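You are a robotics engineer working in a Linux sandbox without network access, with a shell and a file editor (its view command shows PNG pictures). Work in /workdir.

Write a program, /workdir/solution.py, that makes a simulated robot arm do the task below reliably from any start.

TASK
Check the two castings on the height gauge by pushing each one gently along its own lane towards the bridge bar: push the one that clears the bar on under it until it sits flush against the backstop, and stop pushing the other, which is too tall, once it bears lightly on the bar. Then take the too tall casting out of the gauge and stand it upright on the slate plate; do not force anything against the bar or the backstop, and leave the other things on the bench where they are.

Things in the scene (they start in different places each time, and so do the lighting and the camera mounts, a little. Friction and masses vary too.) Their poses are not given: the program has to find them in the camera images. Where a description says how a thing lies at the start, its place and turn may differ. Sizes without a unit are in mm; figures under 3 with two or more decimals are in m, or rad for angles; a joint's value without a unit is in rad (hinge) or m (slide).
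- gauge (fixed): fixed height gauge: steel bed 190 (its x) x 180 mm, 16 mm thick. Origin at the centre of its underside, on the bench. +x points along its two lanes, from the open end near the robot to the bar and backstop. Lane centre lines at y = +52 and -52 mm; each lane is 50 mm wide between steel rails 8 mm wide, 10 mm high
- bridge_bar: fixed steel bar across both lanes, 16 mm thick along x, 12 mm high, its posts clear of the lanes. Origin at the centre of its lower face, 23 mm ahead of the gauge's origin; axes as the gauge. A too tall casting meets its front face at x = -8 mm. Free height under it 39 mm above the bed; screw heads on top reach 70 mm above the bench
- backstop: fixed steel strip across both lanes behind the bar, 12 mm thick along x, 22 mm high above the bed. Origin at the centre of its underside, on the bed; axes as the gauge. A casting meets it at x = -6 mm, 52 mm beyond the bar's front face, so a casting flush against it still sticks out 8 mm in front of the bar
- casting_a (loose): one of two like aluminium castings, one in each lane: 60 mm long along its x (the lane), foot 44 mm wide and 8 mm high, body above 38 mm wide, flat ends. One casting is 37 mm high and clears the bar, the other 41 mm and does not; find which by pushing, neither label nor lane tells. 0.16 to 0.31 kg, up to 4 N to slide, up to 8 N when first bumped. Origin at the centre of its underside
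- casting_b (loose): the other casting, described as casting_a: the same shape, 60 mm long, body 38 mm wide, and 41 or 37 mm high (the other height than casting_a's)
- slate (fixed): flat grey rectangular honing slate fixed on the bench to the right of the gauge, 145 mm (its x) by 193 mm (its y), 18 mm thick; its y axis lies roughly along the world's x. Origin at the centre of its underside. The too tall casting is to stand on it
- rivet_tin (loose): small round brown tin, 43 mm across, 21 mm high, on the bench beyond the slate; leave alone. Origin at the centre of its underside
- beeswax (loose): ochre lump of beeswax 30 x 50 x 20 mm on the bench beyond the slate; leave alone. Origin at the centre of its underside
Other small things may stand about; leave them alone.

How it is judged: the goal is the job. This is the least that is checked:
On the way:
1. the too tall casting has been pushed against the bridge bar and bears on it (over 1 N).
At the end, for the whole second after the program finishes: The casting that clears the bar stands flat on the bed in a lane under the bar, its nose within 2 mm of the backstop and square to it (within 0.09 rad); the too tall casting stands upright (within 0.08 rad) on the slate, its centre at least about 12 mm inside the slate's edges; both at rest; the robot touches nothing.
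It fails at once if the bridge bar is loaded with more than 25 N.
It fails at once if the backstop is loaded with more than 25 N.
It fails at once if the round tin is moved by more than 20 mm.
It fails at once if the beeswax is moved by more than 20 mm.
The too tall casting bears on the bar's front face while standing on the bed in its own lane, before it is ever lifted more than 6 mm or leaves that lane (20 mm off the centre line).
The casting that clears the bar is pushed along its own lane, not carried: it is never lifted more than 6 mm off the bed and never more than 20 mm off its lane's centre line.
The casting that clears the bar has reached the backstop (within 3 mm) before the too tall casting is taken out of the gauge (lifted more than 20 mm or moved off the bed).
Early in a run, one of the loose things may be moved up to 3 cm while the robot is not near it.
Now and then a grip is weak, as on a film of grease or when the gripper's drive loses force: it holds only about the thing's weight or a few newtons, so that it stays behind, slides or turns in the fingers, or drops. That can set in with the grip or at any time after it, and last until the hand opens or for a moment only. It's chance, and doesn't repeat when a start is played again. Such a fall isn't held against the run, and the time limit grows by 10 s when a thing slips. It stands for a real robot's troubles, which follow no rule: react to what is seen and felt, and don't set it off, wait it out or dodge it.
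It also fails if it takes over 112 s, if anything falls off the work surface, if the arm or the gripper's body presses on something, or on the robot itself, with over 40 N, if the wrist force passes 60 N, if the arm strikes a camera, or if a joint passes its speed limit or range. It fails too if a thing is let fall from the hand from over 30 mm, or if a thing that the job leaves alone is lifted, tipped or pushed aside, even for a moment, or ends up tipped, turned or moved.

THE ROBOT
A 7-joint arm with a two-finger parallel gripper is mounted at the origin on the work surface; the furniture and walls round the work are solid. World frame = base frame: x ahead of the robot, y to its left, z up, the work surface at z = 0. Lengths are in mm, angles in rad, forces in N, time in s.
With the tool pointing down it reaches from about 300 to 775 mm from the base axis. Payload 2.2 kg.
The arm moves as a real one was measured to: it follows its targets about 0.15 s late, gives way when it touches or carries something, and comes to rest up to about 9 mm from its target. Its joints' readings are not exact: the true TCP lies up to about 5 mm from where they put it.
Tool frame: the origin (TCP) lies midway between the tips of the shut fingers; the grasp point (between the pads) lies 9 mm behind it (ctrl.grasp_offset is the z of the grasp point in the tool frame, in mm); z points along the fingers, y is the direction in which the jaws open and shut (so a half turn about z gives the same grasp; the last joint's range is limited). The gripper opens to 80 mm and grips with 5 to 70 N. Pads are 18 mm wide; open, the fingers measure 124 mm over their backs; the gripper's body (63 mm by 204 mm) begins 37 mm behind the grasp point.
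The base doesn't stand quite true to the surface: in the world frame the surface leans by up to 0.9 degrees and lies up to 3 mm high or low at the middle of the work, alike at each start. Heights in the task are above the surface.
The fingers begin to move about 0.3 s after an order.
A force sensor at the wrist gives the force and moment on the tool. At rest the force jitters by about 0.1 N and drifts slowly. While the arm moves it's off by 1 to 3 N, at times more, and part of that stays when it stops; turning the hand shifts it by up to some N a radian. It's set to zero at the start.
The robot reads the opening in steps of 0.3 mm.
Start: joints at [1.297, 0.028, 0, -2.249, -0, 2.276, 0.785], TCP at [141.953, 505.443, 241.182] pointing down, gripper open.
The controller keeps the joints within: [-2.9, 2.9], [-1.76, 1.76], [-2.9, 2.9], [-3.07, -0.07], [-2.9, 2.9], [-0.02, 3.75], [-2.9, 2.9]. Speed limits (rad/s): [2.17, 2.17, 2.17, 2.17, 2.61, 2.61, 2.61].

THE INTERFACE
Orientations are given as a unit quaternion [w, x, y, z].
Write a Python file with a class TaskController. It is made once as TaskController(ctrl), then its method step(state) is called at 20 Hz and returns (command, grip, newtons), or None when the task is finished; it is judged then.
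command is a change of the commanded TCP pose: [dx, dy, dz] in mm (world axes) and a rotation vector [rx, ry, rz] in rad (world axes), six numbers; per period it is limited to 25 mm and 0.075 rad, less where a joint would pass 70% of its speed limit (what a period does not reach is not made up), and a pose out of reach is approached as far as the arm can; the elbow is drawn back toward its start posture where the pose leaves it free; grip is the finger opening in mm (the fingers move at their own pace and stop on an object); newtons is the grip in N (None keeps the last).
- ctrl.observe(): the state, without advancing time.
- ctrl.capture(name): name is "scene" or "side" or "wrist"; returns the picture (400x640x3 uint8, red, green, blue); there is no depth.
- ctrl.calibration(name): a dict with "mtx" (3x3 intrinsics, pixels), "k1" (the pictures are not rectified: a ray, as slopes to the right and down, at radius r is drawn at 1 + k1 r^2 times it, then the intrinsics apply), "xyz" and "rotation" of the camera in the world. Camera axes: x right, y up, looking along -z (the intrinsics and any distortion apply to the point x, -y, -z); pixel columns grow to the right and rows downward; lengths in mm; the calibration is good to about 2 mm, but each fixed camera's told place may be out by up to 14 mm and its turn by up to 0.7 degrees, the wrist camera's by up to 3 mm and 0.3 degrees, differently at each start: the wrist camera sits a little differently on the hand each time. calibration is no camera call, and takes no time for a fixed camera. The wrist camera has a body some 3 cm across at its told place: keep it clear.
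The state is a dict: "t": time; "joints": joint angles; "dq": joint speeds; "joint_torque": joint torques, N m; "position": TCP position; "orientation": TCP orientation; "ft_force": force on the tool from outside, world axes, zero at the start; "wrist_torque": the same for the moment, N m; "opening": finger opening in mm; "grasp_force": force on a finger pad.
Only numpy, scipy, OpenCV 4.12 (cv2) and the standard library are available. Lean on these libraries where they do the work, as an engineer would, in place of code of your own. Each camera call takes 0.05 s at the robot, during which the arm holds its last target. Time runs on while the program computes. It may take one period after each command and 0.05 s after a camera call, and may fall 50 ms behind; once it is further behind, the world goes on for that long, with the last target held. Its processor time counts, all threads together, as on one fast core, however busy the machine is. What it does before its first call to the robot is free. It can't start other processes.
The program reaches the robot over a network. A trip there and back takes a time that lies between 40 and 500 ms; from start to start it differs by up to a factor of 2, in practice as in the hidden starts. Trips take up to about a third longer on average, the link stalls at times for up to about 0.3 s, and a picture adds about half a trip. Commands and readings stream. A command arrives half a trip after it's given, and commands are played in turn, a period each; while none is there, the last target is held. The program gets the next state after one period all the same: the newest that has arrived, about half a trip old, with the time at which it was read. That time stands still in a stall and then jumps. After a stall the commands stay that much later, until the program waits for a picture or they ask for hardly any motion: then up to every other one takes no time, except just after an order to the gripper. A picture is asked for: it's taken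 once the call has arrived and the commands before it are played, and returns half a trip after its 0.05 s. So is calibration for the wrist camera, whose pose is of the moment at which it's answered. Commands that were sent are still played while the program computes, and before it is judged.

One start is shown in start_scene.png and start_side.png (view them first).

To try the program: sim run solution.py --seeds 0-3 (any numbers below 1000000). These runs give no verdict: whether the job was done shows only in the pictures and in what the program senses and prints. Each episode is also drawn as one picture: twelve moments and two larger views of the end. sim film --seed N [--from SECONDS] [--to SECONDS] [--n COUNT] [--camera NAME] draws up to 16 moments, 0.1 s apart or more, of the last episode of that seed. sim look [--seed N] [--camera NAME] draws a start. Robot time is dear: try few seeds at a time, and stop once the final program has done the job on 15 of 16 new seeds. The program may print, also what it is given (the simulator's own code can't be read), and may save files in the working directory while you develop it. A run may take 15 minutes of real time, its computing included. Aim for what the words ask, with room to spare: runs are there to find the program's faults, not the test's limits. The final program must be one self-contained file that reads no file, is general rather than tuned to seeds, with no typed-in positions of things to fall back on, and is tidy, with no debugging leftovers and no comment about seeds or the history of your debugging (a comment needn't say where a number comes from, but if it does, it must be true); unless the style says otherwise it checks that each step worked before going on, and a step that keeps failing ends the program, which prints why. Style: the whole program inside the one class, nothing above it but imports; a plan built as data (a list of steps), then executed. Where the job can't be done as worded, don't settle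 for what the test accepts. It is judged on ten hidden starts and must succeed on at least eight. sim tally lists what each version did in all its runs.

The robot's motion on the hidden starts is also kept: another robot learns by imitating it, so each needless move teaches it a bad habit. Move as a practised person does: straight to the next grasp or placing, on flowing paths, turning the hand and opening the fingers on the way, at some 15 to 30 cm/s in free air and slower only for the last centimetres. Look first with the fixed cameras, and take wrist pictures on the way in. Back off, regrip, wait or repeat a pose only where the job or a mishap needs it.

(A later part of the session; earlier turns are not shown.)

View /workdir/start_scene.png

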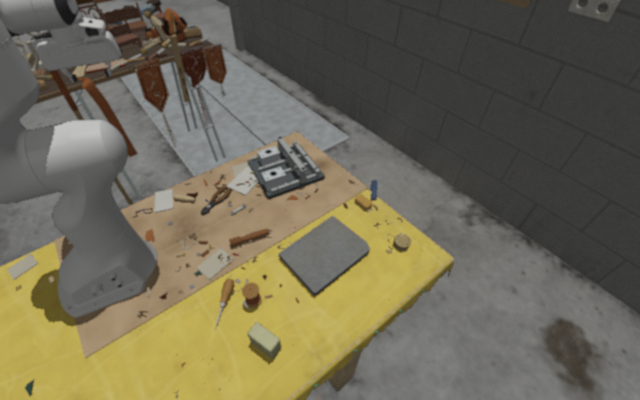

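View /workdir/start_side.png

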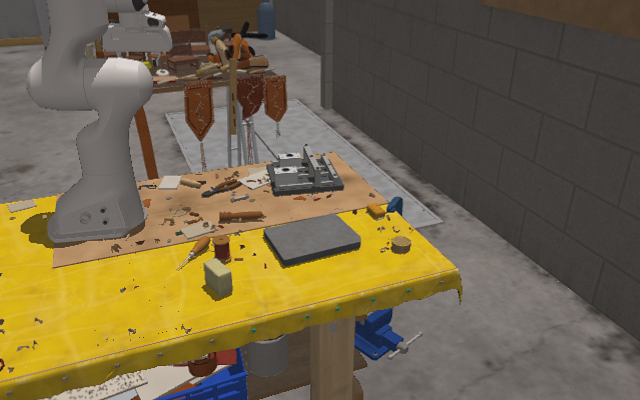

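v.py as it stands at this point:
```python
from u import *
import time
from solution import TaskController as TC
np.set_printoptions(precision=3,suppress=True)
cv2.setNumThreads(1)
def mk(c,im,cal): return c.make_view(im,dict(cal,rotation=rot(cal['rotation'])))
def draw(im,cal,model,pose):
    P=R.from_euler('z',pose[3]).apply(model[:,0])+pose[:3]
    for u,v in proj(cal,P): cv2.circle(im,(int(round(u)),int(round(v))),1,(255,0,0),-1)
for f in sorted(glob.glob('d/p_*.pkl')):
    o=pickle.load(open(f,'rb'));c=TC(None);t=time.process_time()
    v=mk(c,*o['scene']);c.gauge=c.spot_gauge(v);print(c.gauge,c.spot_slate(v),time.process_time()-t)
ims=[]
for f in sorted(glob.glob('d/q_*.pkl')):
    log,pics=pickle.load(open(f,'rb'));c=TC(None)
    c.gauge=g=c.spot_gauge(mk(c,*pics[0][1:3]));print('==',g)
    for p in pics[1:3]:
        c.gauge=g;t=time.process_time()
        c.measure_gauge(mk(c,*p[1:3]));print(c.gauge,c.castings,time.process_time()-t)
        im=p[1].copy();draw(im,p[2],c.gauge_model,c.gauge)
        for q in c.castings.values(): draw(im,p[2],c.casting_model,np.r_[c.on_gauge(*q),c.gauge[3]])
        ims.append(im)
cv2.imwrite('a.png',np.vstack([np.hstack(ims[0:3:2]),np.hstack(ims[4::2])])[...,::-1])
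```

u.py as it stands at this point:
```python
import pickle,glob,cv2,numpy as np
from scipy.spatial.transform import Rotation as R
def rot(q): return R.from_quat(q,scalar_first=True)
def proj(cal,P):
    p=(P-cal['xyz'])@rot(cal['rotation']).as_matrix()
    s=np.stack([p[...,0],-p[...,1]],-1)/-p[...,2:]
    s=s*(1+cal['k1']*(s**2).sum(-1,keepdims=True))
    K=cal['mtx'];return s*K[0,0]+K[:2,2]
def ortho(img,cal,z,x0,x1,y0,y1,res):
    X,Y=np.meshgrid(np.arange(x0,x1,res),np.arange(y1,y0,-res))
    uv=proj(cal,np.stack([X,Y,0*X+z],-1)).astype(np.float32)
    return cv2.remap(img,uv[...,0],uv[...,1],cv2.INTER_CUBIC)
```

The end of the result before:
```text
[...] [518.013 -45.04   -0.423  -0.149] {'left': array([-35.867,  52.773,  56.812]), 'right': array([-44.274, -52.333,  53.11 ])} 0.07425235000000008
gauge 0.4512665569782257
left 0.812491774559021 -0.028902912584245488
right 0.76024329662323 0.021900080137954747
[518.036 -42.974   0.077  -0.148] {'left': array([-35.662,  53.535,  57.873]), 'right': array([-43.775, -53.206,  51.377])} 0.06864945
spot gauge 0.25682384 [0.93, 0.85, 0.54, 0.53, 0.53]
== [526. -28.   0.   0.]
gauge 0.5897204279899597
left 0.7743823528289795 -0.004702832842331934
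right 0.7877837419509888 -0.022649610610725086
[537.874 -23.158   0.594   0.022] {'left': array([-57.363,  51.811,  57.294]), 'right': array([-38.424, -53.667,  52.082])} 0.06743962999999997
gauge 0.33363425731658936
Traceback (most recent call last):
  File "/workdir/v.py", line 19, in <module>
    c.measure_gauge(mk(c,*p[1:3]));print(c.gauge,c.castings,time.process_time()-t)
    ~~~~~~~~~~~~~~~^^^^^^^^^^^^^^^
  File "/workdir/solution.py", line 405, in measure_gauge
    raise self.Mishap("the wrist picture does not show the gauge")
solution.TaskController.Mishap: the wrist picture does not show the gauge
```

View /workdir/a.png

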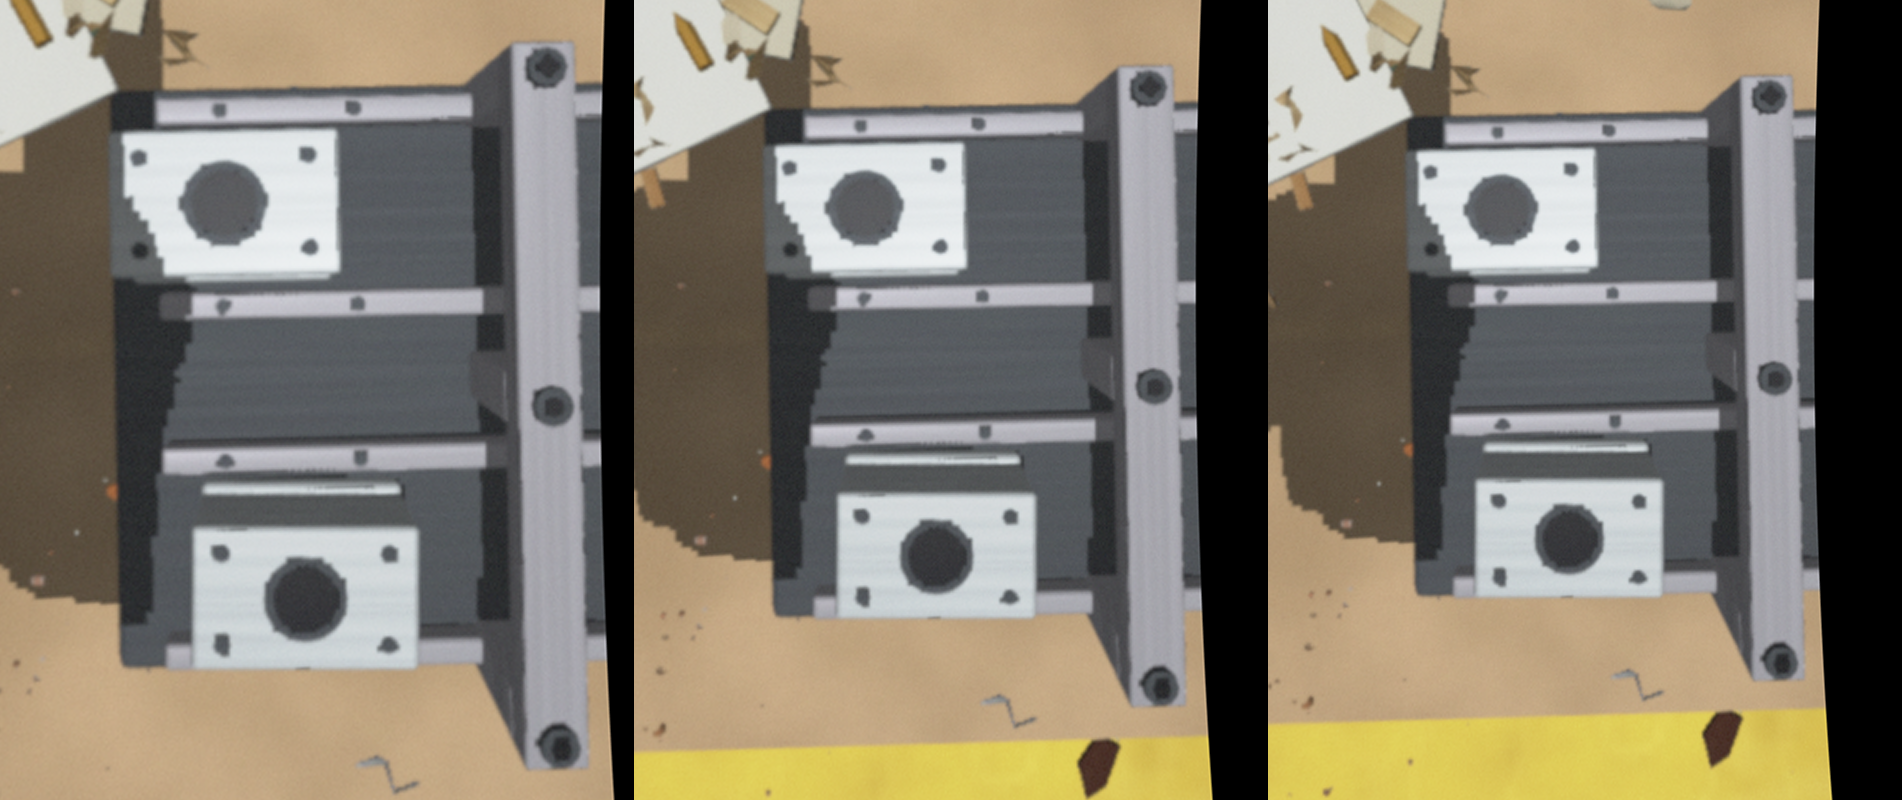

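```bash
cd /workdir; sed -i 's/pics\[1:3\]:/pics[1:2]:/; s/ims\[0:3:2\]/ims[:2]/; s/ims\[4::2\]/ims[2:]/' v.py; OMP_NUM_THREADS=1 python3 v.py | tail -28
cat > tail.py <<'E'

import pickle, time
_B=TaskController
class TaskController(_B):
    def __init__(s,c):
        super().__init__(c); s._log=[]; s._pics=[]
    def picture(s,n):
        v=super().picture(n); s._pics.append((n,s.state,{k:x for k,x in v.items() if k!='shade'})); return v
    def step(s,st):
        r=super().step(st)
        s._log.append((st,s.ref.copy(),s.trim.copy(),s.opening,s.ref_turn.as_quat()))
        if r is None:
            f='/workdir/d/r_%d.pkl'%(time.time()*1000); print(f)
            pickle.dump(dict(log=s._log,pics=s._pics,gauge=getattr(s,'gauge',None)),open(f,'wb'))
        return r
E
cat solution.py tail.py > dev.py; sim run dev.py --seeds 0-1
```

View /workdir/a.png

```text
[508.667 -38.      0.     -0.167] [ 408.  -316.    18.     0.1] 0.03937729999999995
spot gauge 0.28087145 [0.95, 0.88, 0.55, 0.54, 0.52]
slate 0.9406030178070068
[519.333 -50.      0.     -0.067] [ 440. -354.   18.    0.] 0.04210857999999995
spot gauge 0.18191096 [0.91, 0.9, 0.57, 0.55, 0.52]
== [515.667 -42.      0.     -0.167]
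gauge 0.5948705077171326
left 0.9108366966247559 -0.029055586657894567
right 0.7852228879928589 0.014100358636517984
[518.013 -45.04   -0.423  -0.149] {'left': array([-35.867,  52.773,  56.812]), 'right': array([-44.274, -52.333,  53.11 ])} 0.07315952000000003
spot gauge 0.25682384 [0.93, 0.85, 0.54, 0.53, 0.53]
== [526. -28.   0.   0.]
gauge 0.5897204279899597
left 0.7743823528289795 -0.004702832842331934
right 0.7877837419509888 -0.022649610610725086
[537.874 -23.158   0.594   0.022] {'left': array([-57.363,  51.811,  57.294]), 'right': array([-38.424, -53.667,  52.082])} 0.06694739999999999
spot gauge 0.19856189 [0.93, 0.87, 0.55, 0.5, 0.49]
== [519.   16.    0.    0.1]
gauge 0.541478157043457
left 0.6934835314750671 -0.0027213440976495834
right 0.694536030292511 -0.005509049403075589
[519.551  24.248   0.456   0.127] {'left': array([-50.887,  51.737,  56.147]), 'right': array([-43.842, -53.739,  51.868])} 0.06343201999999992
spot gauge 0.20364007 [0.91, 0.89, 0.55, 0.49, 0.49]
== [527.    -39.      0.     -0.167]
gauge 0.6025770306587219
left 0.894271969795227 -0.022212342520388034
right 0.7564952373504639 -0.022958081206863906
[537.137 -47.223  -1.547  -0.131] {'left': array([-42.092,  52.803,  56.6  ]), 'right': array([-52.096, -52.539,  53.195])} 0.061034880000000014
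seed 0: ran (24.87 s, 0.17 s of it while the program computed)
  peaks (forces smoothed over 0.04 s; joint_speed as a share of its limit): {'wrist_N': 22.31, 'joint_speed': 0.45}
  printed:
    survey 0.0
    spot gauge 0.18171732 [0.91, 0.9, 0.57, 0.53, 0.52]
    slate 0.9490976333618164
    [ 5.15666667e+02 -4.20000000e+01  0.00000000e+00 -1.66666667e-01] [ 3.74e+02 -3.12e+02  1.80e+01  1.00e-01]
    view gauge 0.5167
    gauge 0.5758963227272034
    left 0.8825657963752747 -0.03109202651835563
    right 0.7820276618003845 0.014825259317151979
    [ 5.18122396e+02 -4.48669451e+01 -9.46040776e-01 -1.46221497e-01] {'left': array([-35.66750594,  52.51756328,  56.53934946]), 'right': array([-44.21880827, -52.30660702,  53.30687959])}
    push left 3.6417
    left 16.58776538317214 26.632494057790197 8.007095929752465 16.783912344572663 14.197002179715664
    push right 7.9333
    right 65.93266271328501 71.23119172815707 8.07418316536392 66.03602149472412 13.12516824681385
    sort 14.25
    grasp 14.25
    37.74 44.92899835109711
    carry 17.7417
    set down 19.95
    [ 377.5378952  -314.87685782   36.29180512] [0.09963498 2.34226952 6.85682006]
    /workdir/d/r_1799219227779.pkl
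seed 1: ran (25.33 s, 0.16 s of it while the program computed)
  peaks (forces smoothed over 0.04 s; joint_speed as a share of its limit): {'wrist_N': 20.02, 'joint_speed': 0.51}
  printed:
    survey 0.0
    spot gauge 0.19853257 [0.93, 0.87, 0.56, 0.5, 0.49]
    slate 0.9402942061424255
    [5.19e+02 1.60e+01 0.00e+00 1.00e-01] [ 4.36e+02 -3.16e+02  1.80e+01 -1.00e-01]
    view gauge 0.5583
    gauge 0.5266234278678894
    left 0.6613919734954834 -0.0022029484763340934
    right 0.6892426609992981 -0.00761887720729601
    [ 5.19679119e+02  2.38736299e+01 -7.93006962e-02  1.35623795e-01] {'left': array([-51.0977477 ,  52.41394516,  53.56632578]), 'right': array([-44.01393318, -53.53999318,  52.00148266])}
    push left 3.625
    left 17.11394078973307 26.652252300737942 8.057366974641196 17.523210868230684 13.329447168355667
    push right 8.2583
    right 65.94573793976114 71.98606681562505 8.921500380243563 66.00873369664535 13.201970725380134
    sort 14.6083
    grasp 14.6083
    37.74 44.87070322036743
    carry 18.1083
    set down 20.4083
    [ 438.05217959 -307.40582773   36.60651617] [-0.50999556  0.86996295  6.35658786]
    /workdir/d/r_1799219227945.pkl
seed 0 drawn, picture: /workdir/pics/film_12_0.png
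seed 1 drawn, picture: /workdir/pics/film_12_1.png
2 run
```

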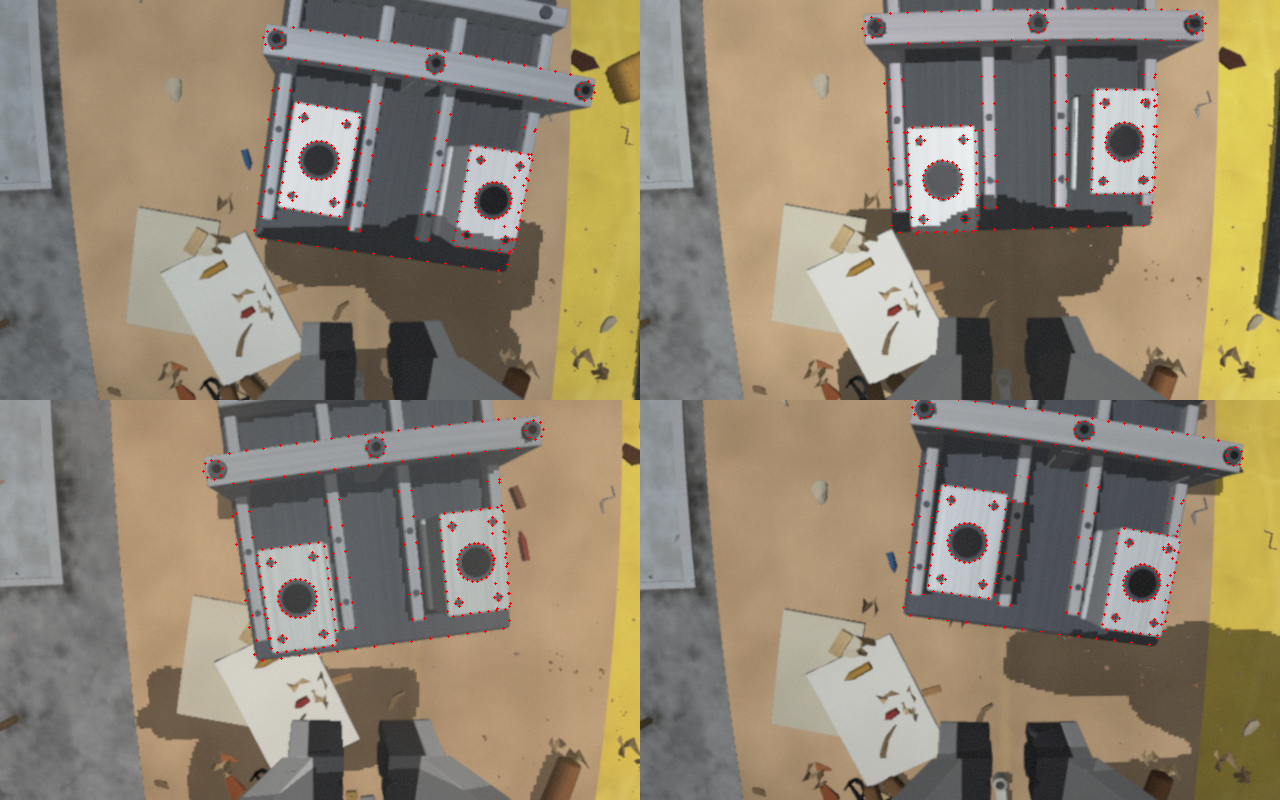

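```bash
cd /workdir; cat > pl.py <<'E'
from u import *
import sys
import matplotlib; matplotlib.use('Agg'); import matplotlib.pyplot as plt
fs=sys.argv[1:]
fig,ax=plt.subplots(5,len(fs),figsize=(10*len(fs),14),squeeze=False,sharex='col')
for k,f in enumerate(fs):
    d=pickle.load(open(f,'rb'));L=d['log'];g=d['gauge'];Q=R.from_euler('z',-g[3])
    t=np.array([l[0]['t'] for l in L]);P=Q.apply([l[0]['position']-g[:3] for l in L]);C=Q.apply([l[1]-g[:3] for l in L]);F=Q.apply([l[0]['ft_force'] for l in L])
    for i,lim in enumerate([(-130,20),(-70,70),(20,100)]): ax[i,k].plot(t,P[:,i],t,C[:,i]);ax[i,k].set_ylim(lim)
    ax[3,k].plot(t,F); ax[4,k].plot(t,Q.apply([l[2] for l in L])); ax[4,k].plot(t,[l[0]['opening']/10 for l in L],'k',t,[l[0]['grasp_force']/10 for l in L],'m')
    for a in ax[:,k]:a.grid()
plt.tight_layout();plt.savefig('a.png',dpi=95)
E
python3 pl.py d/r_*.pkl
```

View /workdir/a.png

View /workdir/pics/film_12_0.png

```text
Traceback (most recent call last):
  File "/workdir/pl.py", line 3, in <module>
    import matplotlib; matplotlib.use('Agg'); import matplotlib.pyplot as plt
    ^^^^^^^^^^^^^^^^^
ModuleNotFoundError: No module named 'matplotlib'
```

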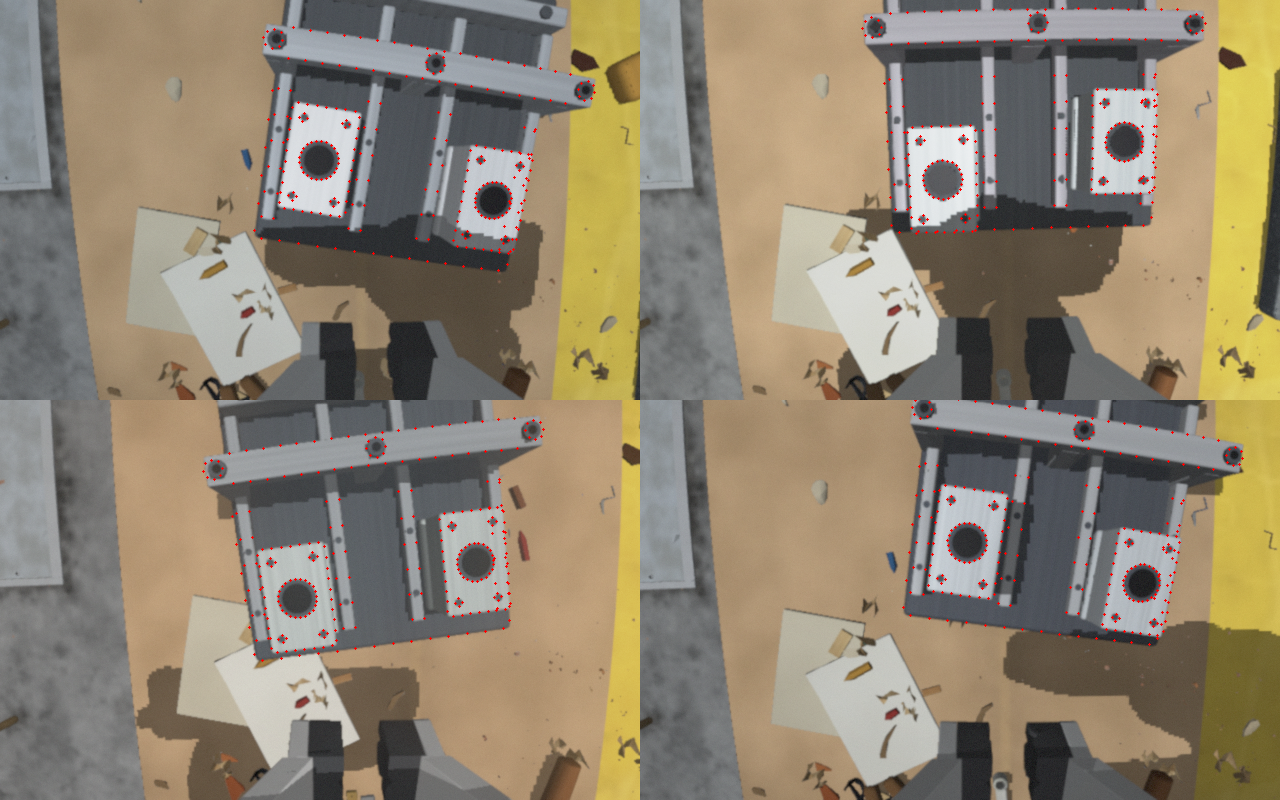

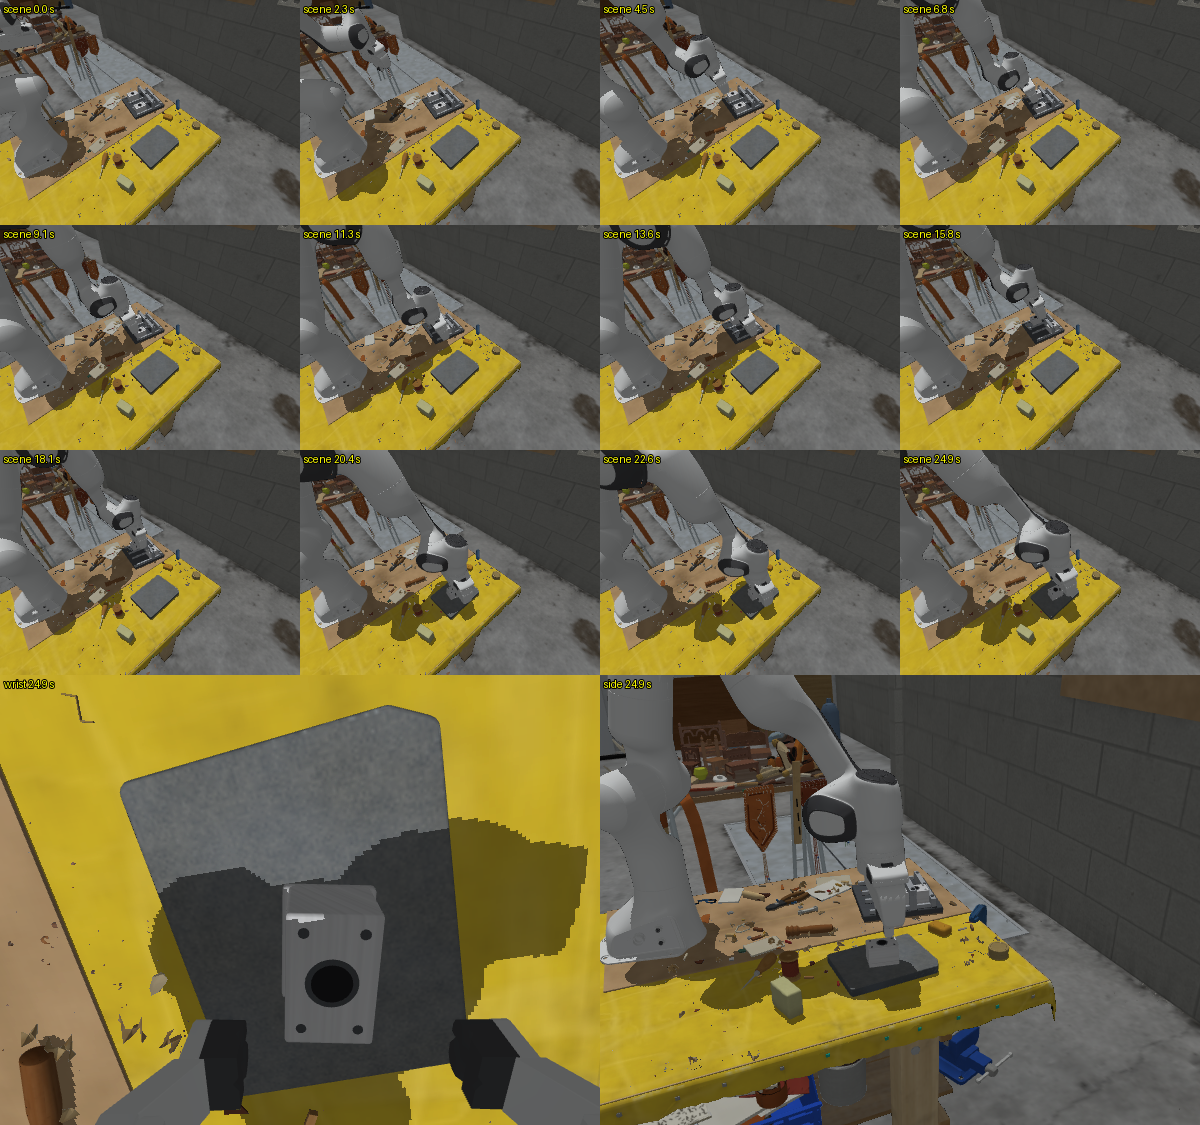

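```bash
cd /workdir; cat > pl.py <<'E'
from u import *
import sys
cols=[(200,60,0),(0,120,255),(0,160,0),(0,0,0),(200,0,200)]
def panel(t,ys,lim,step,name,W=980,H=270):
    im=np.full((H,W,3),255,np.uint8);X=lambda a:a/t[-1]*(W-1);Y=lambda a:(lim[1]-a)/(lim[1]-lim[0])*H
    for v in np.arange(np.ceil(lim[0]/step)*step,lim[1],step):
        cv2.line(im,(0,int(Y(v))),(W,int(Y(v))),(220,)*3);cv2.putText(im,'%g'%v,(0,int(Y(v))),0,.4,(0,0,0))
    for v in range(0,int(t[-1])+1,2):
        cv2.line(im,(int(X(v)),0),(int(X(v)),H),(220,)*3);cv2.putText(im,'%g'%v,(int(X(v)),H-3),0,.4,(0,0,0))
    for y,c in zip(ys,cols): cv2.polylines(im,[(np.c_[X(t),Y(y)]*8).astype(np.int32)],False,c,1,cv2.LINE_AA,3)
    cv2.putText(im,name,(40,15),0,.5,(0,0,0));cv2.rectangle(im,(0,0),(W-1,H-1),(0,0,0));return im
out=[]
for f in sys.argv[1:]:
    d=pickle.load(open(f,'rb'));L=d['log'];g=d['gauge'];Q=R.from_euler('z',-g[3])
    t=np.array([l[0]['t'] for l in L]);P=Q.apply([l[0]['position']-g[:3] for l in L]);C=Q.apply([l[1]-g[:3] for l in L]);F=Q.apply([l[0]['ft_force'] for l in L])
    ps=[panel(t,[P[:,i],C[:,i]],lim,s,'xyz'[i]) for i,(lim,s) in enumerate([((-130,20),20),((-70,70),20),((20,100),10)])]
    ps.append(panel(t,F.T,(-20,22),5,'F'))
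    ps.append(panel(t,list(Q.apply([l[2] for l in L]).T)+[np.array([l[0][k]/10 for l in L]) for k in('opening','grasp_force')],(-9,9),2,'trim'))
    out.append(np.vstack(ps))
cv2.imwrite('a.png',np.hstack(out))
E
python3 pl.py d/r_*.pkl
```

View /workdir/a.png

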